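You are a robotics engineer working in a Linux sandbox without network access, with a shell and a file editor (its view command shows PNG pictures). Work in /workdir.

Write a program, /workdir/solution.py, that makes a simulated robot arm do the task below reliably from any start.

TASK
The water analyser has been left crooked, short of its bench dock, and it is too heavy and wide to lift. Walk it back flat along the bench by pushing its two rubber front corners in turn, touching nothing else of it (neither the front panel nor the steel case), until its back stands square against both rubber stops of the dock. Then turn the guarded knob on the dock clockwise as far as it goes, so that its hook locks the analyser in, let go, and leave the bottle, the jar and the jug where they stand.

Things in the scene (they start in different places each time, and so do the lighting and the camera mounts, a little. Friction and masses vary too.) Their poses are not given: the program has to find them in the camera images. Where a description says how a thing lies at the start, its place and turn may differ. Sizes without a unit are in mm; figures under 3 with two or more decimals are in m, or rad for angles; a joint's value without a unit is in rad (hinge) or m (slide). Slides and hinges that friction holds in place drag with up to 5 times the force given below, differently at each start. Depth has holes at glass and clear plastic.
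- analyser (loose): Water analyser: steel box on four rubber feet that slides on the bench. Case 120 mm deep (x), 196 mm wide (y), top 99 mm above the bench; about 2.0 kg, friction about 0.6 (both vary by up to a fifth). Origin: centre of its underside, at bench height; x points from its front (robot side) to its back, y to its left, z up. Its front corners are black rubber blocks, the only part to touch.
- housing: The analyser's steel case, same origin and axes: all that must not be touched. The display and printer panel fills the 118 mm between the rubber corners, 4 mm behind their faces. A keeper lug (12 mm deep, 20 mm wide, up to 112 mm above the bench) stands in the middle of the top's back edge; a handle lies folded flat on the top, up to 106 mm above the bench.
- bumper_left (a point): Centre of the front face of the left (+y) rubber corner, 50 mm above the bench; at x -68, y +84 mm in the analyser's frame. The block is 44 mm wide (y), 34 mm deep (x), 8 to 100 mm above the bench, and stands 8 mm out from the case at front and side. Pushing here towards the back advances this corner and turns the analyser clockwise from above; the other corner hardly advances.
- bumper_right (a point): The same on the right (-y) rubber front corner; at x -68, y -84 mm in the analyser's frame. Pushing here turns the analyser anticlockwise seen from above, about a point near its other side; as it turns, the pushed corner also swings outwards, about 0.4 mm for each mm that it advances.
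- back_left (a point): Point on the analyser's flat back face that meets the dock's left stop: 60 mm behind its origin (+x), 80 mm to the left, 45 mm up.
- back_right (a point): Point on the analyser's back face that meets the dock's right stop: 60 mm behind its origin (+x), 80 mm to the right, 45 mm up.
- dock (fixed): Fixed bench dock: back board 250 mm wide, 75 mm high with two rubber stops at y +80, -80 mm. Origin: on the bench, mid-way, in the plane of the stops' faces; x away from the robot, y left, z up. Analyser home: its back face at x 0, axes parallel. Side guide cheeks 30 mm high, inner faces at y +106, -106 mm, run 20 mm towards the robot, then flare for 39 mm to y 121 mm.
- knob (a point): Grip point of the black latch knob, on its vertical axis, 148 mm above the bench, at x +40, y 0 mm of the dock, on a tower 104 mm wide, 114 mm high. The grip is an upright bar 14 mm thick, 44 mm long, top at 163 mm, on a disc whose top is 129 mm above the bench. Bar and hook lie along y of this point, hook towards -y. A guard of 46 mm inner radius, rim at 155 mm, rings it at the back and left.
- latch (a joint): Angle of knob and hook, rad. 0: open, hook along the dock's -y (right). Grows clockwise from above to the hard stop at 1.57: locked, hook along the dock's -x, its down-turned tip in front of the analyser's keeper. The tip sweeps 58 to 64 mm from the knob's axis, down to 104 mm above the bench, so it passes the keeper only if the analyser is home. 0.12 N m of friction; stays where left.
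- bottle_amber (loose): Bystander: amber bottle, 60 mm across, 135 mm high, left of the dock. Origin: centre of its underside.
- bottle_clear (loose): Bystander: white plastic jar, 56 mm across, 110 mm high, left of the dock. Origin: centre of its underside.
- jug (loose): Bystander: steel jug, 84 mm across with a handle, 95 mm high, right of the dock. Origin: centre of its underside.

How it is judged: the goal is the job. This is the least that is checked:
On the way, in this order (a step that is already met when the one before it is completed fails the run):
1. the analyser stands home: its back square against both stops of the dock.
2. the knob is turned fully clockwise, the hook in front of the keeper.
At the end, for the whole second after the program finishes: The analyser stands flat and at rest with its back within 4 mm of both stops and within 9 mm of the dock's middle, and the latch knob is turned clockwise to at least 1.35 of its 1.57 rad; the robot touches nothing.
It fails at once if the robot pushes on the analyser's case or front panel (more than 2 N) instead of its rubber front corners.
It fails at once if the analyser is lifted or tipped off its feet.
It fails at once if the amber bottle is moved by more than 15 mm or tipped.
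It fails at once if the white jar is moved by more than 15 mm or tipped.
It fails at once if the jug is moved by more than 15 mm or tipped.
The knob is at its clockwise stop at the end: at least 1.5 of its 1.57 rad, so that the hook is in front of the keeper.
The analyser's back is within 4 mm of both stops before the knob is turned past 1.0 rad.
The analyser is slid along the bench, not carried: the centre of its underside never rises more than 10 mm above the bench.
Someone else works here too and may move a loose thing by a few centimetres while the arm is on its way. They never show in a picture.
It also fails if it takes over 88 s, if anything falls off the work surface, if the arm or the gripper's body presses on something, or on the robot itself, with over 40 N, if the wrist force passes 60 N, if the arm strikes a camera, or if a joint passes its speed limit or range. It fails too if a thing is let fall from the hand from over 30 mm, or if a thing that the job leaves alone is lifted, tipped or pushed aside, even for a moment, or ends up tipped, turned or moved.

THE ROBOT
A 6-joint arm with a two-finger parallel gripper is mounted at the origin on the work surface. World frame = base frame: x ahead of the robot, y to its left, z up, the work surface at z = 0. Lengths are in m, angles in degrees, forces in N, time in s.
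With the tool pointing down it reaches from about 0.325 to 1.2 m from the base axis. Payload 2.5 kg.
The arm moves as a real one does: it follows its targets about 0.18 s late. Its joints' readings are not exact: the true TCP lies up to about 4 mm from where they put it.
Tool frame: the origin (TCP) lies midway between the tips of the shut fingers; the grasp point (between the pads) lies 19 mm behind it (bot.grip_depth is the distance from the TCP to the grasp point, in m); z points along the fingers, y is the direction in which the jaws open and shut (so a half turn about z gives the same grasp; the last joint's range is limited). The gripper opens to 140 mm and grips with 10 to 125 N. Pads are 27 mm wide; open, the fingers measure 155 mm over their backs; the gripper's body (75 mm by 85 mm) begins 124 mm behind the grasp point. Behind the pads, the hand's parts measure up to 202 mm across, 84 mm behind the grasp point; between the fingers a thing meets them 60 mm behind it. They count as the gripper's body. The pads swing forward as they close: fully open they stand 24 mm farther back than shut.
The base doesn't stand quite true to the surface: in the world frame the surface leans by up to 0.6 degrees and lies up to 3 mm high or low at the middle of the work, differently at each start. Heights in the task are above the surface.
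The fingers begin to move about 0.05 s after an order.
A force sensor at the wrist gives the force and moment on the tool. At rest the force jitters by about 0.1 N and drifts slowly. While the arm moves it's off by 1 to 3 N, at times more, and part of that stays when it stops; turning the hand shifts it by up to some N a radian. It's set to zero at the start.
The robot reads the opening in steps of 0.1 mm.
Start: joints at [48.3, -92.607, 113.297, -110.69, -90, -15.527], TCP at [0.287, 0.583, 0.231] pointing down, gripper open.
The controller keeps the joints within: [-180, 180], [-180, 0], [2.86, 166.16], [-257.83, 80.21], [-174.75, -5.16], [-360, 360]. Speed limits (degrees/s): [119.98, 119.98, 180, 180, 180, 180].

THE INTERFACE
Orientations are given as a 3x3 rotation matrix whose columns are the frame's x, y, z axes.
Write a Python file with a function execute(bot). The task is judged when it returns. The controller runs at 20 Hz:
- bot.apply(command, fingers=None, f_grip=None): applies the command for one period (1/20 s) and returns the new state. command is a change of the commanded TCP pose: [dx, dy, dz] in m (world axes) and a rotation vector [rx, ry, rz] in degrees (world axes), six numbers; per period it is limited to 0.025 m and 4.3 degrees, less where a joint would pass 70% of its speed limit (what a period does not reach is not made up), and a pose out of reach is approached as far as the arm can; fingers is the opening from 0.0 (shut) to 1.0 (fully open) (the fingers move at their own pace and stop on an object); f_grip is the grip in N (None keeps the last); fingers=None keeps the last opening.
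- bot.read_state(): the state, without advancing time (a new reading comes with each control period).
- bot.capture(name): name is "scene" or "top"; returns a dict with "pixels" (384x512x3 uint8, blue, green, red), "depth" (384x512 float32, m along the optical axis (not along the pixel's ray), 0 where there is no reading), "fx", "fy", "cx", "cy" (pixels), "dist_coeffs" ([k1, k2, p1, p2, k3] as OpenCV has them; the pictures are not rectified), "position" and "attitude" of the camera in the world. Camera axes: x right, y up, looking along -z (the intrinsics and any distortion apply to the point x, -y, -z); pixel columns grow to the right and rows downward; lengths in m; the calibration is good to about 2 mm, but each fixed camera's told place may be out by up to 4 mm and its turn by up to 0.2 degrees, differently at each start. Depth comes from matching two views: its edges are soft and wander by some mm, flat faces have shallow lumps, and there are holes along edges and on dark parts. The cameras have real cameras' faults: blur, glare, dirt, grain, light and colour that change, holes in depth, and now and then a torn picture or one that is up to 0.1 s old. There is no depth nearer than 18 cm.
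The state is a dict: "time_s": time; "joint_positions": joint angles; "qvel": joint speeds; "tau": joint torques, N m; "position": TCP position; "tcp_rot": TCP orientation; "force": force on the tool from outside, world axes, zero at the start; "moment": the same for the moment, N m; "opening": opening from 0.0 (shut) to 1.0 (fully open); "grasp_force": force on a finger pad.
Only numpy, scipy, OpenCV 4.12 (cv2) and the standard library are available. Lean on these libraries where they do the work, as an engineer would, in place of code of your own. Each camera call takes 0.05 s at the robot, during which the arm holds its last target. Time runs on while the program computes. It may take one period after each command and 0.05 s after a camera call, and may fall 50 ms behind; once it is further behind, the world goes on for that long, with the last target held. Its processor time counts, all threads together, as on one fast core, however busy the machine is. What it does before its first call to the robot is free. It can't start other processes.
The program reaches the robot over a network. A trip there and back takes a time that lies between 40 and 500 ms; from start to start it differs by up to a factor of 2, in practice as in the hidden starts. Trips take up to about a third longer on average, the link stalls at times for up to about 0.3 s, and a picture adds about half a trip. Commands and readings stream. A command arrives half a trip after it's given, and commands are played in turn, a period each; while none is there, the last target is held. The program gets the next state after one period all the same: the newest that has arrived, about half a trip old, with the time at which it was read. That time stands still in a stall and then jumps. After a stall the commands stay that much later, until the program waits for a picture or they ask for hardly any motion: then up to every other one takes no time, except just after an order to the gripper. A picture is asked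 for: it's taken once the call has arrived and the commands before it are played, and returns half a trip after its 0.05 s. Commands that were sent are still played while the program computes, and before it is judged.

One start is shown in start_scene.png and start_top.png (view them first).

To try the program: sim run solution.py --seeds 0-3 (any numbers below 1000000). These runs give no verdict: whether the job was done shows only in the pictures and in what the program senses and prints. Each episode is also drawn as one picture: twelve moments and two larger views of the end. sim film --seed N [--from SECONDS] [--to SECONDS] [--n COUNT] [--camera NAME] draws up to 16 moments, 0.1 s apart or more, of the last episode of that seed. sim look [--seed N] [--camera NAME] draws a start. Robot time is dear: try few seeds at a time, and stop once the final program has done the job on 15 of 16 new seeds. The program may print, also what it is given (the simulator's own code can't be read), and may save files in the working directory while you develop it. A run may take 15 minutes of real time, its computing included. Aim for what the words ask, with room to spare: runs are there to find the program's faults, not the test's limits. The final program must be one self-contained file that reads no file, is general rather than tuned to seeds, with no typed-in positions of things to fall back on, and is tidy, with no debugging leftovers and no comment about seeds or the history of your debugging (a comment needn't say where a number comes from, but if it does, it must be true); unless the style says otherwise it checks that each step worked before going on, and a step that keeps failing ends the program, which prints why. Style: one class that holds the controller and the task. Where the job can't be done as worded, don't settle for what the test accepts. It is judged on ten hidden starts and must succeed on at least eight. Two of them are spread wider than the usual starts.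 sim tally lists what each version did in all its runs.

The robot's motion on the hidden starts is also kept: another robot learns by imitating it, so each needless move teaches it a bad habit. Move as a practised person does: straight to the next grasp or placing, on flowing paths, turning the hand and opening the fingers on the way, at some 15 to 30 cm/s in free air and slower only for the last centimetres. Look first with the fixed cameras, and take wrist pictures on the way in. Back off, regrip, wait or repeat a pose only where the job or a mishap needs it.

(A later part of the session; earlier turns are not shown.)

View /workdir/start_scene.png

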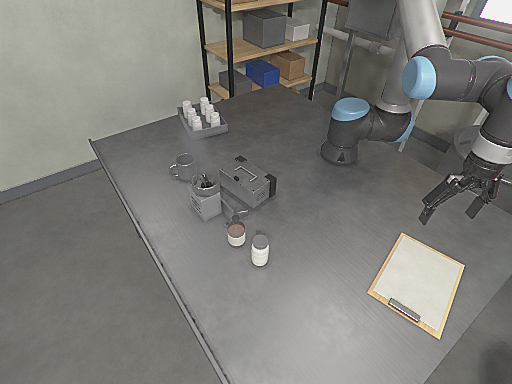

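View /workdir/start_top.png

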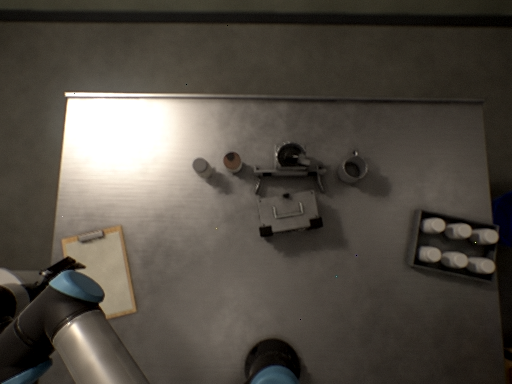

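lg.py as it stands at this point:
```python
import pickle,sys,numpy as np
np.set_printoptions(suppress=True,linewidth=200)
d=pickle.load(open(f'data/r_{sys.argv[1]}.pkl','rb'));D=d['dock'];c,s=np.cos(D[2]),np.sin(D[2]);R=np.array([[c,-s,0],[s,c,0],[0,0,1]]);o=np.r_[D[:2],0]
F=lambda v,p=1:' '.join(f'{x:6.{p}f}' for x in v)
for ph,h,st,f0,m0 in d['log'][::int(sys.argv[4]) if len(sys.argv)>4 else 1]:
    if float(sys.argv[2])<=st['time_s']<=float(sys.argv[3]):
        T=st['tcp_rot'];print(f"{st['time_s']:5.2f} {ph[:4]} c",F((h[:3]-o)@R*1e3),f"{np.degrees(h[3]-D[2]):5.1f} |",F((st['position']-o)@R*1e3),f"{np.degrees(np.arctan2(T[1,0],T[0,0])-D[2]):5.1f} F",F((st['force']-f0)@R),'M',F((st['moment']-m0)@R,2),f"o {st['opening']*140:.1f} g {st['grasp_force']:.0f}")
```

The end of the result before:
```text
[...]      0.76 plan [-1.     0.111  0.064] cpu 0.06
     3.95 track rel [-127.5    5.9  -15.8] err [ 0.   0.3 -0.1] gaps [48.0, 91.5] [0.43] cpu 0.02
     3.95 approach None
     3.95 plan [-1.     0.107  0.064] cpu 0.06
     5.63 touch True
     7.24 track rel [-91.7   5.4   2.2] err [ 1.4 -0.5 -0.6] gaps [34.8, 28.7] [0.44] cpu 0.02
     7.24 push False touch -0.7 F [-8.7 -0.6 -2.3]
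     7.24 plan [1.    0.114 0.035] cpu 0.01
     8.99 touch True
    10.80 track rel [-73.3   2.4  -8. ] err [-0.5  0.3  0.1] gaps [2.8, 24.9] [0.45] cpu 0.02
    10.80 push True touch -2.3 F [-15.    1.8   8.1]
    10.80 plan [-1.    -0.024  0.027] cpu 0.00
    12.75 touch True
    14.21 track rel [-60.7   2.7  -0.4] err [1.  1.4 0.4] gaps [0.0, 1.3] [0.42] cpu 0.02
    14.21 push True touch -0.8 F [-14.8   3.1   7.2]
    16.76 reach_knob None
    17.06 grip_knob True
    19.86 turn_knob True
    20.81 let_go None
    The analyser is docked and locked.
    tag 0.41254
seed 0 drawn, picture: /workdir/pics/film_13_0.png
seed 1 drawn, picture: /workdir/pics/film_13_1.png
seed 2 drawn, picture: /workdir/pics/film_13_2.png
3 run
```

```bash
cd /workdir; python3 lg.py 0.42034 5.2 7.1 2;echo; python3 lg.py 0.42034 8.7 11.5; echo;python3 lg.py 0.42034 13.7 16.7 2; echo; python3 lg.py 0.41556 8.8 11.3 ; echo;  python3 lg.py 0.41556 17.4 21 2
```

View /workdir/pics/film_13_2.png

```text
 5.24 touc c -213.2   82.9   45.1   8.3 | -216.2   82.4   44.5   8.3 F   -0.4    0.6    1.1 M   0.09   0.01   0.02 o 0.0 g 0
 5.34 touc c -211.6   83.1   45.4   8.3 | -214.6   82.6   44.8   8.3 F   -0.5    0.9    1.0 M   0.09   0.01   0.02 o 0.0 g 0
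 5.44 touc c -210.0   83.3   45.7   8.3 | -213.2   82.9   45.0   8.3 F   -6.5   -0.4    2.4 M  -0.31   1.99  -0.01 o 0.0 g 3
 5.55 push c -208.7   83.7   45.9   8.1 | -212.2   83.2   44.9   8.3 F  -12.5    0.9    7.1 M   0.13   3.79   0.15 o -0.0 g 6
 5.65 push c -204.3   85.8   45.9   6.8 | -210.8   83.6   45.0   8.2 F  -11.4    1.7    3.9 M   0.45   3.49   0.20 o -0.0 g 5
 5.74 push c -198.8   88.2   45.9   5.1 | -208.6   84.6   45.0   7.6 F   -9.7    1.3    2.5 M   0.38   3.21   0.17 o -0.0 g 5
 5.84 push c -193.3   90.4   45.9   3.4 | -204.4   86.3   45.1   6.4 F   -7.2    1.0   -0.9 M   0.29   2.63   0.12 o -0.0 g 3
 5.94 push c -187.7   92.5   45.9   1.7 | -199.3   88.5   45.1   4.9 F   -5.9    1.6   -1.6 M   0.35   2.34   0.11 o -0.0 g 3
 6.04 push c -182.0   94.4   45.9   0.0 | -193.9   90.6   45.1   3.3 F   -6.0    2.0   -1.8 M   0.58   2.34   0.15 o -0.0 g 3
 6.14 push c -176.3   96.1   45.8  -1.6 | -188.4   92.7   45.1   1.6 F   -6.7    2.6   -2.0 M   0.75   2.32   0.16 o -0.0 g 3
 6.24 push c -170.5   97.7   45.8  -3.3 | -182.7   94.6   45.0  -0.1 F   -6.6    2.4   -2.5 M   0.83   2.27   0.16 o -0.0 g 3
 6.34 push c -164.7   99.1   45.8  -5.0 | -177.0   96.3   45.0  -1.8 F   -6.1    2.5   -2.6 M   0.89   2.19   0.16 o -0.0 g 3
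 6.44 push c -158.8  100.3   45.7  -6.7 | -171.2   97.9   45.0  -3.4 F   -5.9    2.8   -3.4 M   0.93   2.12   0.14 o -0.0 g 3
 6.55 push c -153.0  101.3   45.7  -8.4 | -164.9   99.4   44.9  -5.3 F   -6.1    2.1   -3.4 M   0.99   2.05   0.15 o -0.0 g 3
 6.65 push c -147.1  102.2   45.6 -10.1 | -159.1  100.6   44.9  -6.9 F   -4.5    2.8   -3.5 M   1.04   1.98   0.15 o -0.0 g 2
 6.74 push c -142.5  102.8   45.6 -11.3 | -153.7  101.5   44.9  -8.5 F   -5.0    2.8   -3.2 M   1.09   1.94   0.16 o -0.0 g 2
 6.84 push c -140.0  103.0   45.5 -12.1 | -148.2  102.3   44.8 -10.0 F   -4.0    2.8   -3.5 M   1.11   1.79   0.14 o -0.0 g 2
 6.94 push c -139.4  103.1   45.5 -12.2 | -144.1  102.9   44.8 -11.2 F   -4.4    3.1   -3.3 M   1.14   1.80   0.14 o -0.0 g 2
 7.05 push c -139.4  103.1   45.5 -12.2 | -141.7  103.2   44.8 -11.8 F   -4.9    2.8   -2.7 M   1.17   1.92   0.13 o -0.0 g 3

 8.70 touc c -178.8  -63.6   43.2 -12.5 | -183.5  -62.0   43.1 -12.5 F   -0.0   -0.1    1.2 M   0.20  -0.05   0.02 o 0.0 g 0
 8.75 touc c -178.1  -63.7   43.3 -12.5 | -182.0  -62.6   43.1 -12.5 F    0.3    0.6    1.0 M   0.22  -0.05   0.01 o 0.0 g 0
 8.80 touc c -177.3  -63.9   43.5 -12.5 | -180.8  -63.0   43.1 -12.5 F   -0.0    0.6    0.8 M   0.22  -0.01   0.02 o 0.0 g 0
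 8.85 touc c -176.5  -64.1   43.6 -12.5 | -179.8  -63.3   43.1 -12.5 F   -0.6    0.6    0.7 M   0.24  -0.02   0.01 o 0.0 g 0
 8.90 touc c -175.7  -64.3   43.8 -12.5 | -178.9  -63.5   43.2 -12.5 F   -0.3    0.3    0.9 M   0.23  -0.00   0.01 o 0.0 g 0
 8.96 touc c -174.9  -64.4   44.0 -12.5 | -178.1  -63.7   43.3 -12.5 F   -7.0    1.4    3.0 M   0.64   2.14  -0.00 o 0.0 g 3
 9.00 push c -174.2  -64.6   44.1 -12.5 | -177.8  -63.8   43.1 -12.5 F  -15.1    3.0   10.1 M   1.06   4.48  -0.02 o 0.0 g 7
 9.05 push c -173.6  -65.0   44.1 -12.3 | -177.2  -63.9   43.1 -12.5 F  -14.9    0.5    8.8 M   0.24   4.40  -0.18 o 0.0 g 7
 9.10 push c -172.0  -66.1   44.1 -11.8 | -176.6  -64.2   43.2 -12.5 F  -14.2   -1.0    6.1 M  -0.33   4.39  -0.31 o 0.0 g 7
 9.15 push c -169.5  -67.7   44.2 -10.9 | -175.9  -64.4   43.3 -12.5 F  -14.3   -1.3    5.5 M  -0.52   4.58  -0.36 o 0.0 g 7
 9.20 push c -167.0  -69.4   44.2 -10.0 | -175.0  -65.0   43.3 -12.3 F  -15.0   -2.2    5.2 M  -0.73   4.81  -0.42 o 0.0 g 7
 9.26 push c -164.4  -71.0   44.2  -9.2 | -173.4  -66.0   43.3 -11.8 F  -14.4   -2.4    4.4 M  -0.89   4.67  -0.42 o 0.0 g 7
 9.30 push c -161.8  -72.5   44.2  -8.3 | -171.9  -66.9   43.3 -11.3 F  -13.2   -2.7    2.3 M  -0.90   4.31  -0.40 o 0.0 g 6
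 9.35 push c -159.2  -74.0   44.2  -7.4 | -169.7  -68.2   43.3 -10.6 F  -10.8   -2.1    0.7 M  -0.76   3.78  -0.34 o 0.0 g 5
 9.40 push c -156.7  -75.4   44.2  -6.6 | -167.4  -69.6   43.4  -9.8 F  -10.1   -1.9    0.1 M  -0.54   3.28  -0.27 o 0.0 g 4
 9.45 push c -154.2  -76.8   44.2  -5.8 | -164.9  -71.0   43.4  -9.0 F   -7.8   -0.9   -1.1 M  -0.30   2.81  -0.19 o 0.0 g 4
 9.45 push c -151.5  -78.2   44.2  -4.9 | -164.9  -71.0   43.4  -9.0 F   -7.8   -0.9   -1.1 M  -0.30   2.81  -0.19 o 0.0 g 4
 9.55 push c -149.0  -79.4   44.2  -4.1 | -159.8  -73.9   43.4  -7.3 F   -6.5   -1.0   -3.2 M  -0.35   2.49  -0.16 o -0.0 g 3
 9.60 push c -147.1  -80.4   44.1  -3.5 | -157.4  -75.3   43.4  -6.5 F   -4.7   -1.7   -2.5 M  -0.38   2.22  -0.15 o -0.0 g 3
 9.65 push c -145.5  -81.1   44.1  -3.0 | -155.2  -76.4   43.4  -5.8 F   -5.2   -1.4   -3.2 M  -0.30   2.23  -0.13 o -0.0 g 3
 9.70 push c -144.3  -81.7   44.1  -2.6 | -153.1  -77.5   43.4  -5.2 F   -5.4   -0.4   -3.6 M  -0.21   2.16  -0.11 o -0.0 g 3
 9.76 push c -143.3  -82.1   44.1  -2.3 | -150.8  -78.7   43.4  -4.4 F   -5.0   -0.4   -3.4 M  -0.17   2.09  -0.08 o -0.0 g 2
 9.81 push c -142.5  -82.5   44.1  -2.1 | -149.0  -79.6   43.4  -3.8 F   -5.0   -0.6   -3.6 M  -0.18   2.01  -0.09 o -0.0 g 2
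 9.85 push c -141.9  -82.8   44.0  -1.9 | -147.6  -80.2   43.4  -3.4 F   -5.0   -0.4   -3.2 M  -0.19   1.99  -0.08 o -0.0 g 2
 9.90 push c -141.4  -83.0   44.0  -1.7 | -146.3  -80.9   43.4  -3.0 F   -5.5   -0.3   -3.7 M  -0.21   2.01  -0.09 o -0.0 g 2
 9.95 push c -141.0  -83.2   44.0  -1.6 | -145.1  -81.4   43.3  -2.6 F   -5.3   -0.4   -3.5 M  -0.22   2.04  -0.09 o -0.0 g 2
10.00 push c -140.7  -83.3   44.0  -1.5 | -144.2  -81.9   43.3  -2.3 F   -5.5   -0.3   -3.5 M  -0.23   2.10  -0.08 o -0.0 g 3
10.05 push c -140.5  -83.4   43.9  -1.4 | -143.5  -82.2   43.3  -2.1 F   -5.8   -0.0   -3.3 M  -0.23   2.14  -0.08 o -0.0 g 3
10.10 push c -140.5  -83.4   43.9  -1.4 | -142.9  -82.5   43.3  -1.9 F   -5.6   -0.3   -2.7 M  -0.24   2.18  -0.09 o -0.0 g 3
10.15 push c -140.3  -83.5   43.9  -1.4 | -142.4  -82.7   43.3  -1.7 F   -6.1    0.1   -2.3 M  -0.20   2.30  -0.07 o -0.0 g 3
10.20 push c -140.1  -83.6   43.9  -1.3 | -142.0  -82.9   43.3  -1.6 F   -6.5   -0.1   -1.9 M  -0.16   2.34  -0.05 o -0.0 g 3
10.25 push c -139.9  -83.7   43.9  -1.2 | -141.8  -83.0   43.2  -1.5 F   -6.9   -0.1   -1.4 M  -0.13   2.40  -0.05 o -0.0 g 3
10.31 push c -139.7  -83.8   43.9  -1.2 | -141.5  -83.1   43.2  -1.5 F   -6.8   -0.3   -1.2 M  -0.11   2.45  -0.05 o -0.0 g 3
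10.35 push c -139.5  -83.8   43.9  -1.1 | -141.3  -83.2   43.2  -1.4 F   -6.9   -0.3   -1.1 M  -0.11   2.48  -0.05 o -0.0 g 3
10.41 push c -139.3  -83.9   43.8  -1.0 | -141.1  -83.3   43.2  -1.3 F   -7.4    0.1   -0.7 M  -0.08   2.52  -0.04 o -0.0 g 3
10.46 push c -139.0  -84.0   43.8  -1.0 | -140.9  -83.4   43.2  -1.3 F   -7.3    0.2   -0.7 M  -0.07   2.56  -0.03 o -0.0 g 3
10.50 push c -138.8  -84.1   43.8  -0.9 | -140.7  -83.4   43.2  -1.2 F   -8.2    0.3    0.2 M  -0.02   2.87  -0.03 o -0.0 g 4
10.55 push c -138.6  -84.2   43.8  -0.8 | -140.6  -83.5   43.1  -1.1 F  -10.9    1.0    2.4 M   0.21   3.60   0.02 o -0.0 g 5
10.61 push c -138.4  -84.3   43.8  -0.8 | -140.5  -83.6   43.0  -1.1 F  -14.4    1.6    5.6 M   0.50   4.57   0.08 o -0.0 g 7
10.66 push c -138.2  -84.4   43.8  -0.7 | -140.4  -83.6   42.9  -1.0 F  -17.3    2.3    8.9 M   0.76   5.47   0.13 o -0.0 g 9
10.70 push c -138.0  -84.5   43.8  -0.6 | -140.3  -83.7   42.9  -0.9 F  -20.3    3.2   11.8 M   0.99   6.27   0.20 o -0.0 g 10
10.76 push c -137.8  -84.5   43.8  -0.6 | -140.2  -83.7   42.8  -0.9 F  -24.9    4.0   16.1 M   1.33   7.42   0.27 o -0.0 g 12
10.80 push c -137.6  -84.6   43.9  -0.5 | -140.1  -83.8   42.8  -0.8 F  -28.0    4.8   19.0 M   1.59   8.27   0.32 o -0.0 g 14
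10.85 push c -137.4  -84.7   43.9  -0.4 | -140.0  -83.8   42.7  -0.7 F  -31.7    5.7   22.7 M   1.90   9.31   0.38 o -0.0 g 16
10.91 push c -137.2  -84.8   44.0  -0.4 | -139.9  -83.9   42.7  -0.7 F  -35.7    6.8   27.0 M   2.25  10.51   0.45 o -0.0 g 18
10.95 push c -137.0  -84.9   44.0  -0.3 | -139.8  -83.9   42.6  -0.6 F  -38.6    7.4   29.4 M   2.44  11.30   0.50 o -0.0 g 19
11.00 push c -139.9  -83.9   43.5  -0.3 | -139.8  -84.0   42.6  -0.6 F  -42.1    8.2   32.5 M   2.72  12.29   0.55 o -0.0 g 21
11.24 reac c -139.9  -83.9   43.5  -0.3 | -140.4  -83.7   42.9  -0.3 F  -15.2    2.0    8.4 M   0.57   4.58   0.10 o -0.0 g 7
11.29 reac c -141.1  -83.9   43.5  -0.3 | -140.5  -83.7   42.9  -0.3 F  -12.5    1.2    5.9 M   0.37   3.78   0.07 o -0.0 g 6
11.34 reac c -143.4  -84.0   43.6  -0.3 | -140.6  -83.7   43.0  -0.3 F   -9.5    1.2    3.7 M   0.30   2.93   0.05 o -0.0 g 5
11.39 reac c -147.5  -84.1   44.4  -0.2 | -140.9  -83.7   43.1  -0.3 F   -3.2    1.1    0.0 M   0.30   1.07   0.05 o -0.0 g 1
11.44 reac c -152.7  -84.2   46.5  -0.1 | -141.7  -83.8   43.4  -0.3 F    0.5    0.4    0.4 M   0.15  -0.12   0.01 o -0.0 g 0
11.49 reac c -157.1  -84.4   50.2  -0.0 | -143.6  -84.0   43.9  -0.3 F    0.4    1.0   -0.2 M   0.16  -0.10   0.01 o -0.0 g 0

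13.80 reac c   39.9    0.0  140.0  90.0 |   39.6   -0.0  144.2  90.0 F   -1.9    1.0    1.1 M   0.18  -0.36   0.03 o 44.0 g 0
13.89 grip c   39.9    0.0  140.0  90.0 |   39.7    0.0  141.5  90.0 F    0.0    0.7   -0.4 M  -0.01  -0.00  -0.01 o 44.0 g 0
13.99 grip c   39.9    0.0  140.0  90.0 |   39.8    0.0  140.5  90.0 F   -0.2    0.6    0.1 M  -0.01   0.00   0.00 o 27.8 g 0
14.09 grip c   39.9    0.0  140.0  90.0 |   40.2   -0.0  140.4  90.0 F    1.1    1.0    3.2 M   0.23  -0.09   0.47 o 12.1 g 42
14.19 turn c   39.9    0.0  140.0  89.3 |   40.2   -0.0  140.4  90.0 F    0.6    0.9    4.1 M   0.15   0.02   0.46 o 12.1 g 42
14.29 turn c   39.9    0.1  140.0  85.7 |   40.2    0.0  140.4  89.8 F    0.4    0.9    4.4 M   0.09   0.11   0.58 o 12.1 g 42
14.39 turn c   39.9    0.1  140.0  79.7 |   40.2    0.0  140.4  88.1 F    0.4    0.2    4.6 M   0.04   0.22   0.59 o 12.1 g 42
14.49 turn c   39.9    0.1  140.0  73.4 |   40.2    0.0  140.4  84.2 F   -0.1    0.7    5.1 M  -0.01   0.35   0.60 o 12.1 g 42
14.59 turn c   39.9    0.1  140.0  67.1 |   40.2    0.0  140.4  78.8 F   -0.1    0.5    5.0 M  -0.05   0.47   0.60 o 12.1 g 42
14.69 turn c   39.9    0.1  140.0  60.8 |   40.2    0.0  140.4  72.8 F   -0.5    0.2    5.4 M  -0.07   0.58   0.59 o 12.1 g 42
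14.79 turn c   39.9    0.1  140.0  54.5 |   40.2    0.0  140.4  66.6 F   -0.5    0.1    6.0 M  -0.08   0.66   0.61 o 12.1 g 42
14.89 turn c   39.9    0.1  140.0  48.2 |   40.2    0.0  140.4  60.3 F   -0.9   -0.4    5.3 M  -0.08   0.73   0.60 o 12.1 g 42
14.99 turn c   39.9    0.1  140.0  41.9 |   40.2    0.0  140.4  54.0 F   -1.1    0.1    5.9 M  -0.04   0.77   0.60 o 12.1 g 42
15.09 turn c   39.8    0.1  140.0  35.6 |   40.1    0.1  140.4  47.7 F   -1.2    0.9    6.0 M  -0.02   0.78   0.60 o 12.1 g 42
15.19 turn c   39.8    0.1  140.0  29.3 |   40.1    0.1  140.4  41.4 F    0.3    0.8    6.3 M  -0.01   0.75   0.60 o 12.1 g 42
15.29 turn c   39.8    0.1  140.0  23.0 |   40.1    0.1  140.4  35.1 F   -0.2    0.7    5.4 M   0.01   0.70   0.59 o 12.1 g 42
15.39 turn c   39.8    0.1  140.0  16.7 |   40.1    0.1  140.4  28.8 F    0.5   -0.3    6.1 M   0.02   0.71   0.59 o 12.1 g 42
15.50 turn c   39.8    0.1  140.0  10.4 |   40.1    0.1  140.4  22.0 F    0.3   -0.0    6.3 M   0.02   0.77   0.60 o 12.1 g 42
15.60 turn c   39.8    0.1  140.0   5.8 |   40.1    0.1  140.4  15.7 F    0.6   -0.1    6.1 M   0.06   0.82   0.60 o 12.1 g 42
15.69 turn c   39.8    0.1  140.0   3.3 |   40.1    0.1  140.4  10.6 F    0.5    0.1    5.8 M   0.10   0.88   0.58 o 12.1 g 42
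15.79 turn c   39.8    0.1  140.0   1.9 |   40.1    0.1  140.4   6.5 F    0.3    0.6    6.1 M   0.13   0.95   0.59 o 12.1 g 42
15.89 turn c   39.9    0.2  140.0   0.7 |   40.1    0.1  140.4   3.8 F   -0.1    0.5    6.3 M   0.17   1.02   0.59 o 12.1 g 42
15.99 turn c   39.8    0.2  140.0  -0.4 |   40.1    0.1  140.4   2.1 F   -0.7    0.3    6.7 M   0.16   1.09   0.59 o 12.1 g 42
16.09 turn c   39.8    0.2  140.0  -1.6 |   40.1    0.2  140.4   0.8 F   -0.3    0.5    6.7 M   0.14   1.11   0.58 o 12.1 g 42
16.19 turn c   39.8    0.2  140.0  -2.7 |   40.1    0.1  140.4  -0.4 F   -0.5   -0.3    6.9 M  -0.06   1.18   0.93 o 12.1 g 45
16.29 let_ c   39.8    0.2  140.0  -3.8 |   40.1    0.1  140.4  -1.6 F   -1.0   -0.7    7.6 M  -0.14   1.30   1.33 o 12.1 g 51
16.39 let_ c   39.8    0.2  140.0  -3.8 |   40.0    0.2  140.4  -2.7 F    0.4    0.3   -1.4 M   0.19   0.11  -0.02 o 16.3 g 0
16.49 let_ c   39.8    0.2  140.0  -3.8 |   39.8    0.2  140.0  -3.5 F    1.8   -0.2   -0.2 M  -0.04  -0.06  -0.01 o 40.8 g 0
16.59 let_ c   39.8    0.2  140.8  -3.8 |   39.8    0.2  140.0  -3.7 F    1.7   -0.4   -0.3 M  -0.04  -0.06  -0.02 o 44.0 g 0
16.70 let_ c   39.8    0.2  146.9  -3.8 |   39.8    0.2  140.0  -3.8 F    1.6   -0.2   -0.4 M  -0.03  -0.05  -0.01 o 44.0 g 0

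 8.83 touc c -200.1   77.5   43.6   9.2 | -203.4   76.9   43.1   9.2 F    0.1    0.3    0.6 M   0.02  -0.01   0.01 o -0.0 g 0
 8.88 touc c -199.3   77.7   43.8   9.2 | -202.5   77.1   43.2   9.2 F   -0.1    0.2    0.6 M   0.02  -0.02   0.03 o -0.0 g 0
 8.93 touc c -198.5   77.8   44.0   9.2 | -201.7   77.2   43.4   9.2 F   -3.4   -0.2    0.4 M  -0.23   1.13   0.01 o 0.0 g 2
 8.98 touc c -197.7   77.9   44.1   9.2 | -201.3   77.4   43.2   9.2 F  -11.6   -2.3    5.3 M  -0.84   3.57  -0.04 o 0.0 g 6
 9.03 push c -197.0   78.0   44.3   9.2 | -200.7   77.6   43.2   9.2 F  -10.5   -0.4    4.9 M  -0.14   3.32   0.09 o -0.0 g 5
 9.08 push c -196.4   78.4   44.3   9.0 | -200.0   77.8   43.3   9.2 F   -9.7    0.4    3.5 M   0.15   3.22   0.15 o -0.0 g 5
 9.13 push c -194.6   79.3   44.3   8.5 | -199.3   78.0   43.3   9.2 F   -9.1    1.2    2.1 M   0.34   3.04   0.18 o -0.0 g 4
 9.18 push c -192.0   80.6   44.3   7.6 | -198.6   78.3   43.4   9.1 F   -8.3    1.2    0.9 M   0.33   2.90   0.19 o -0.0 g 4
 9.23 push c -189.3   82.0   44.3   6.8 | -197.7   78.7   43.4   8.9 F   -7.7    0.9    0.1 M   0.23   2.79   0.16 o -0.0 g 4
 9.28 push c -186.5   83.3   44.3   5.9 | -196.2   79.4   43.4   8.5 F   -6.8    0.9   -1.2 M   0.14   2.54   0.13 o -0.0 g 3
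 9.33 push c -183.8   84.6   44.3   5.0 | -194.3   80.3   43.5   7.9 F   -6.1    0.5   -2.3 M   0.11   2.28   0.11 o -0.0 g 3
 9.38 push c -181.0   85.8   44.3   4.2 | -192.0   81.4   43.5   7.2 F   -6.4    1.1   -3.2 M   0.27   2.21   0.13 o -0.0 g 3
 9.43 push c -178.2   87.0   44.2   3.3 | -189.6   82.6   43.5   6.5 F   -5.4    1.4   -3.2 M   0.33   2.15   0.12 o -0.0 g 3
 9.47 push c -175.4   88.1   44.2   2.5 | -187.4   83.6   43.5   5.8 F   -5.4    1.4   -4.0 M   0.35   2.09   0.12 o -0.0 g 2
 9.53 push c -172.6   89.2   44.2   1.6 | -184.3   85.0   43.4   4.9 F   -5.5    1.7   -4.0 M   0.36   2.05   0.12 o -0.0 g 2
 9.58 push c -169.7   90.3   44.2   0.8 | -181.6   86.2   43.4   4.0 F   -5.1    2.2   -3.1 M   0.38   2.05   0.11 o -0.0 g 2
 9.63 push c -166.9   91.3   44.2  -0.1 | -178.8   87.4   43.4   3.2 F   -5.4    1.5   -3.9 M   0.45   2.01   0.11 o -0.0 g 2
 9.68 push c -164.0   92.3   44.1  -1.0 | -176.5   88.3   43.4   2.5 F   -4.4    1.5   -4.2 M   0.44   1.98   0.12 o -0.0 g 2
 9.73 push c -161.1   93.2   44.1  -1.8 | -173.2   89.6   43.4   1.5 F   -4.7    1.5   -3.5 M   0.48   2.03   0.12 o -0.0 g 2
 9.78 push c -158.2   94.1   44.1  -2.7 | -170.4   90.7   43.3   0.6 F   -4.9    1.3   -3.4 M   0.55   1.96   0.12 o -0.0 g 2
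 9.83 push c -155.3   94.9   44.1  -3.5 | -167.5   91.7   43.3  -0.2 F   -4.5    1.6   -3.8 M   0.59   1.96   0.12 o -0.0 g 2
 9.88 push c -152.3   95.7   44.0  -4.4 | -164.6   92.6   43.3  -1.1 F   -4.7    1.8   -3.9 M   0.62   1.96   0.12 o -0.0 g 2
 9.93 push c -149.4   96.5   44.0  -5.2 | -161.8   93.6   43.2  -2.0 F   -4.5    2.1   -4.2 M   0.66   1.96   0.12 o -0.0 g 2
 9.98 push c -147.0   97.1   44.0  -6.0 | -158.8   94.4   43.2  -2.8 F   -4.7    2.4   -4.2 M   0.67   2.00   0.12 o -0.0 g 2
10.03 push c -145.0   97.5   44.0  -6.5 | -155.9   95.3   43.2  -3.7 F   -4.4    2.0   -3.9 M   0.73   1.94   0.12 o -0.0 g 2
10.08 push c -143.5   97.9   43.9  -7.0 | -153.2   96.0   43.2  -4.5 F   -3.7    2.1   -3.9 M   0.75   1.92   0.12 o -0.0 g 2
10.13 push c -142.2   98.1   43.9  -7.3 | -150.6   96.7   43.2  -5.2 F   -4.0    2.2   -3.6 M   0.79   1.88   0.12 o -0.0 g 2
10.18 push c -141.2   98.4   43.9  -7.6 | -148.7   97.2   43.2  -5.7 F   -4.1    2.7   -3.5 M   0.81   1.85   0.12 o -0.0 g 2
10.23 push c -140.4   98.5   43.9  -7.8 | -146.5   97.7   43.1  -6.4 F   -4.4    2.3   -3.2 M   0.81   1.85   0.12 o -0.0 g 2
10.28 push c -139.8   98.6   43.8  -8.0 | -144.9   98.1   43.1  -6.8 F   -4.1    2.0   -3.5 M   0.84   1.87   0.11 o -0.0 g 2
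10.33 push c -139.3   98.7   43.8  -8.2 | -143.6   98.4   43.1  -7.2 F   -4.4    2.2   -3.5 M   0.85   1.92   0.12 o -0.0 g 2
10.38 push c -138.9   98.8   43.8  -8.3 | -142.6   98.6   43.1  -7.5 F   -5.0    2.4   -2.8 M   0.87   2.03   0.11 o -0.0 g 3
10.43 push c -138.6   98.9   43.8  -8.4 | -141.8   98.8   43.0  -7.8 F   -5.3    2.5   -2.1 M   0.82   2.07   0.10 o -0.0 g 3
10.48 push c -138.3   98.9   43.8  -8.5 | -141.1   98.9   43.0  -8.0 F   -5.1    2.3   -2.2 M   0.80   2.09   0.10 o -0.0 g 3
10.53 push c -138.1   99.0   43.7  -8.5 | -140.5   99.0   43.0  -8.1 F   -5.6    2.4   -2.4 M   0.78   2.12   0.09 o -0.0 g 3
10.58 push c -137.8   99.0   43.7  -8.6 | -140.1   99.1   43.0  -8.2 F   -5.6    2.5   -2.2 M   0.78   2.15   0.08 o -0.0 g 3
10.62 push c -137.6   99.1   43.7  -8.7 | -139.8   99.2   42.9  -8.3 F   -8.1    2.0   -0.9 M   0.72   2.99   0.04 o -0.0 g 4
10.68 push c -137.4   99.1   43.7  -8.7 | -139.7   99.2   42.8  -8.4 F  -12.1    1.9    2.7 M   0.64   3.97   0.01 o 0.0 g 6
10.73 push c -137.2   99.1   43.7  -8.8 | -139.5   99.3   42.7  -8.5 F  -15.0    1.9    5.4 M   0.59   4.81  -0.04 o 0.0 g 7
10.78 push c -137.0   99.2   43.7  -8.8 | -139.4   99.3   42.7  -8.6 F  -17.9    2.2    8.4 M   0.55   5.67  -0.08 o 0.0 g 9
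10.83 push c -136.7   99.2   43.7  -8.9 | -139.3   99.4   42.6  -8.7 F  -21.1    2.0   11.5 M   0.49   6.54  -0.11 o 0.0 g 11
10.88 push c -136.5   99.3   43.7  -9.0 | -139.1   99.4   42.6  -8.7 F  -24.1    1.8   14.4 M   0.46   7.42  -0.16 o 0.0 g 12
10.93 push c -136.3   99.3   43.7  -9.0 | -139.0   99.4   42.5  -8.8 F  -27.3    1.8   17.4 M   0.41   8.29  -0.19 o 0.0 g 14
10.98 push c -136.1   99.4   43.8  -9.1 | -138.9   99.5   42.5  -8.8 F  -30.3    1.8   20.3 M   0.36   9.14  -0.23 o 0.0 g 15
11.03 push c -135.8   99.4   43.8  -9.2 | -138.8   99.5   42.4  -8.9 F  -33.3    1.8   22.9 M   0.32   9.99  -0.28 o 0.0 g 17
11.08 push c -138.9   99.5   43.3  -9.2 | -138.7   99.6   42.4  -9.0 F  -36.4    1.8   25.5 M   0.26  10.81  -0.31 o 0.0 g 18
11.29 push c -138.9   99.5   43.3  -9.2 | -139.4   99.6   42.7  -9.1 F  -10.6   -0.4    4.1 M  -0.16   3.38  -0.18 o 0.0 g 5

17.46 reac c   40.5    0.0  140.0  79.7 |   40.3   -0.0  144.6  79.6 F    1.3    0.7    0.6 M   0.09  -0.44   0.00 o 44.0 g 0
17.56 grip c   40.5    0.0  140.0  79.7 |   40.4    0.0  141.6  79.7 F   -0.2    0.3   -0.4 M  -0.00   0.00   0.01 o 44.0 g 0
17.66 grip c   40.5    0.0  140.0  79.7 |   40.5    0.0  140.4  79.7 F   -0.4    0.1   -0.2 M   0.00   0.01   0.02 o 27.8 g 0
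17.76 grip c   40.5    0.0  140.0  79.7 |   41.7   -0.3  140.7  79.7 F   15.1   -1.7   -4.5 M  -0.51  -4.61   0.22 o 11.8 g 43
17.86 turn c   40.9   -0.0  140.0  79.7 |   41.8   -0.3  140.7  79.7 F   14.2   -1.3   -3.1 M  -0.45  -4.32   0.20 o 11.8 g 43
17.96 turn c   41.2   -0.1  140.0  77.5 |   41.8   -0.3  140.7  79.7 F   11.5   -1.0   -1.1 M  -0.34  -3.41   0.27 o 11.8 g 43
18.06 turn c   41.4   -0.1  140.0  72.5 |   42.0   -0.3  140.7  78.9 F   10.1   -1.0    0.1 M  -0.30  -2.89   0.42 o 11.8 g 43
18.16 turn c   41.6   -0.1  140.0  66.3 |   42.3   -0.3  140.7  76.1 F   11.6   -1.9   -1.4 M  -0.50  -3.52   0.44 o 11.8 g 43
18.26 turn c   41.9   -0.1  140.0  60.3 |   42.7   -0.4  140.7  71.3 F   16.8   -3.2   -5.3 M  -0.97  -5.21   0.48 o 11.8 g 43
18.36 turn c   42.2   -0.2  140.0  55.6 |   43.2   -0.6  140.7  65.7 F   21.3   -5.5  -10.0 M  -1.65  -7.07   0.52 o 11.8 g 43
18.46 turn c   42.6   -0.3  140.0  52.4 |   43.6   -0.8  140.7  60.3 F   24.7   -7.5  -13.3 M  -2.34  -8.37   0.53 o 11.8 g 42
18.56 turn c   43.1   -0.4  140.0  50.4 |   44.1   -1.0  140.7  55.9 F   25.3   -9.0  -14.2 M  -2.85  -8.71   0.53 o 11.8 g 42
18.66 turn c   43.6   -0.6  140.0  48.8 |   44.4   -1.2  140.7  52.8 F   23.8   -9.6  -13.1 M  -3.03  -8.05   0.51 o 11.8 g 42
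18.76 turn c   44.0   -0.8  140.0  47.1 |   44.8   -1.4  140.7  50.6 F   20.3   -9.3  -10.1 M  -2.99  -6.82   0.49 o 11.8 g 43
18.86 turn c   44.5   -1.0  140.0  44.6 |   45.0   -1.5  140.7  48.7 F   16.3   -8.9   -7.0 M  -2.89  -5.47   0.48 o 11.8 g 43
18.96 turn c   44.8   -1.2  140.0  40.9 |   45.3   -1.7  140.7  46.7 F   13.3   -9.2   -5.2 M  -2.91  -4.37   0.46 o 11.8 g 43
19.06 turn c   45.1   -1.4  140.0  36.6 |   45.6   -2.0  140.7  43.9 F   11.3  -10.2   -4.7 M  -3.25  -3.82   0.44 o 11.8 g 43
19.16 turn c   45.3   -1.5  140.0  31.7 |   45.9   -2.2  140.7  40.2 F   10.8  -12.2   -5.2 M  -3.81  -3.84   0.46 o 11.8 g 43
19.26 turn c   45.5   -1.8  140.0  27.1 |   46.2   -2.6  140.7  35.9 F   12.9  -14.1   -6.4 M  -4.50  -4.18   0.48 o 11.8 g 43
19.36 turn c   45.8   -2.0  140.0  23.2 |   46.5   -3.0  140.7  31.3 F   13.6  -15.6   -7.7 M  -5.20  -4.55   0.48 o 11.8 g 43
19.46 turn c   46.1   -2.4  140.0  19.8 |   46.8   -3.3  140.7  27.0 F   13.8  -17.5   -7.8 M  -5.76  -4.64   0.47 o 11.8 g 43
19.56 turn c   46.3   -2.7  140.0  16.9 |   47.0   -3.7  140.7  23.1 F   12.9  -18.1   -7.9 M  -6.09  -4.37   0.48 o 11.8 g 43
19.66 turn c   46.6   -3.0  140.0  14.0 |   47.2   -4.1  140.7  19.7 F   10.3  -18.3   -6.3 M  -6.19  -3.83   0.47 o 11.8 g 43
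19.76 turn c   46.8   -3.4  140.0  10.9 |   47.4   -4.4  140.7  16.7 F    9.6  -18.5   -5.0 M  -6.18  -3.18   0.47 o 11.8 g 43
19.86 turn c   47.0   -3.8  140.0   7.7 |   47.5   -4.8  140.6  13.7 F    7.4  -18.3   -4.2 M  -6.15  -2.54   0.45 o 11.8 g 43
19.96 turn c   47.2   -4.2  140.0   4.6 |   47.6   -5.2  140.6  10.6 F    5.8  -17.8   -2.5 M  -6.15  -1.98   0.46 o 11.8 g 43
20.06 turn c   47.3   -4.5  140.0   2.6 |   47.7   -5.5  140.6   7.4 F    3.4  -17.7   -1.4 M  -6.13  -1.44   0.45 o 11.8 g 43
20.16 turn c   47.4   -4.9  140.0   1.4 |   47.8   -5.9  140.6   4.7 F    2.6  -17.0    0.0 M  -5.95  -0.93   0.44 o 11.8 g 43
20.26 turn c   47.4   -5.2  140.0   0.2 |   47.9   -6.1  140.6   2.8 F    1.8  -16.0    0.7 M  -5.49  -0.51   0.43 o 11.8 g 44
20.36 turn c   47.5   -5.5  140.0  -0.9 |   47.9   -6.4  140.6   1.4 F    0.4  -14.4    1.8 M  -4.95  -0.18   0.42 o 11.8 g 44
20.46 turn c   47.5   -5.8  140.0  -2.1 |   47.9   -6.6  140.6   0.2 F    0.3  -13.2    2.1 M  -4.41   0.04   0.47 o 11.8 g 44
20.56 turn c   47.5   -6.1  140.0  -3.2 |   47.9   -6.7  140.6  -1.0 F   -0.7  -11.2    3.5 M  -3.83   0.06   1.06 o 11.8 g 47
20.66 let_ c   47.5   -6.2  140.0  -3.8 |   48.0   -6.8  140.6  -2.1 F   -1.4   -9.4    4.5 M  -3.15   0.23   1.43 o 11.8 g 53
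20.76 let_ c   47.5   -6.2  140.0  -3.8 |   47.7   -6.4  140.2  -3.1 F   -1.6   -0.2   -0.2 M   0.02   0.05   0.00 o 28.0 g 0
20.86 let_ c   47.5   -6.2  140.8  -3.8 |   47.5   -6.2  140.0  -3.6 F   -1.3   -0.4   -0.1 M  -0.00   0.02   0.01 o 43.8 g 0
20.96 let_ c   47.5   -6.2  146.9  -3.8 |   47.4   -6.2  140.2  -3.7 F   -1.3   -0.2   -0.5 M  -0.01   0.02   0.01 o 44.0 g 0
```

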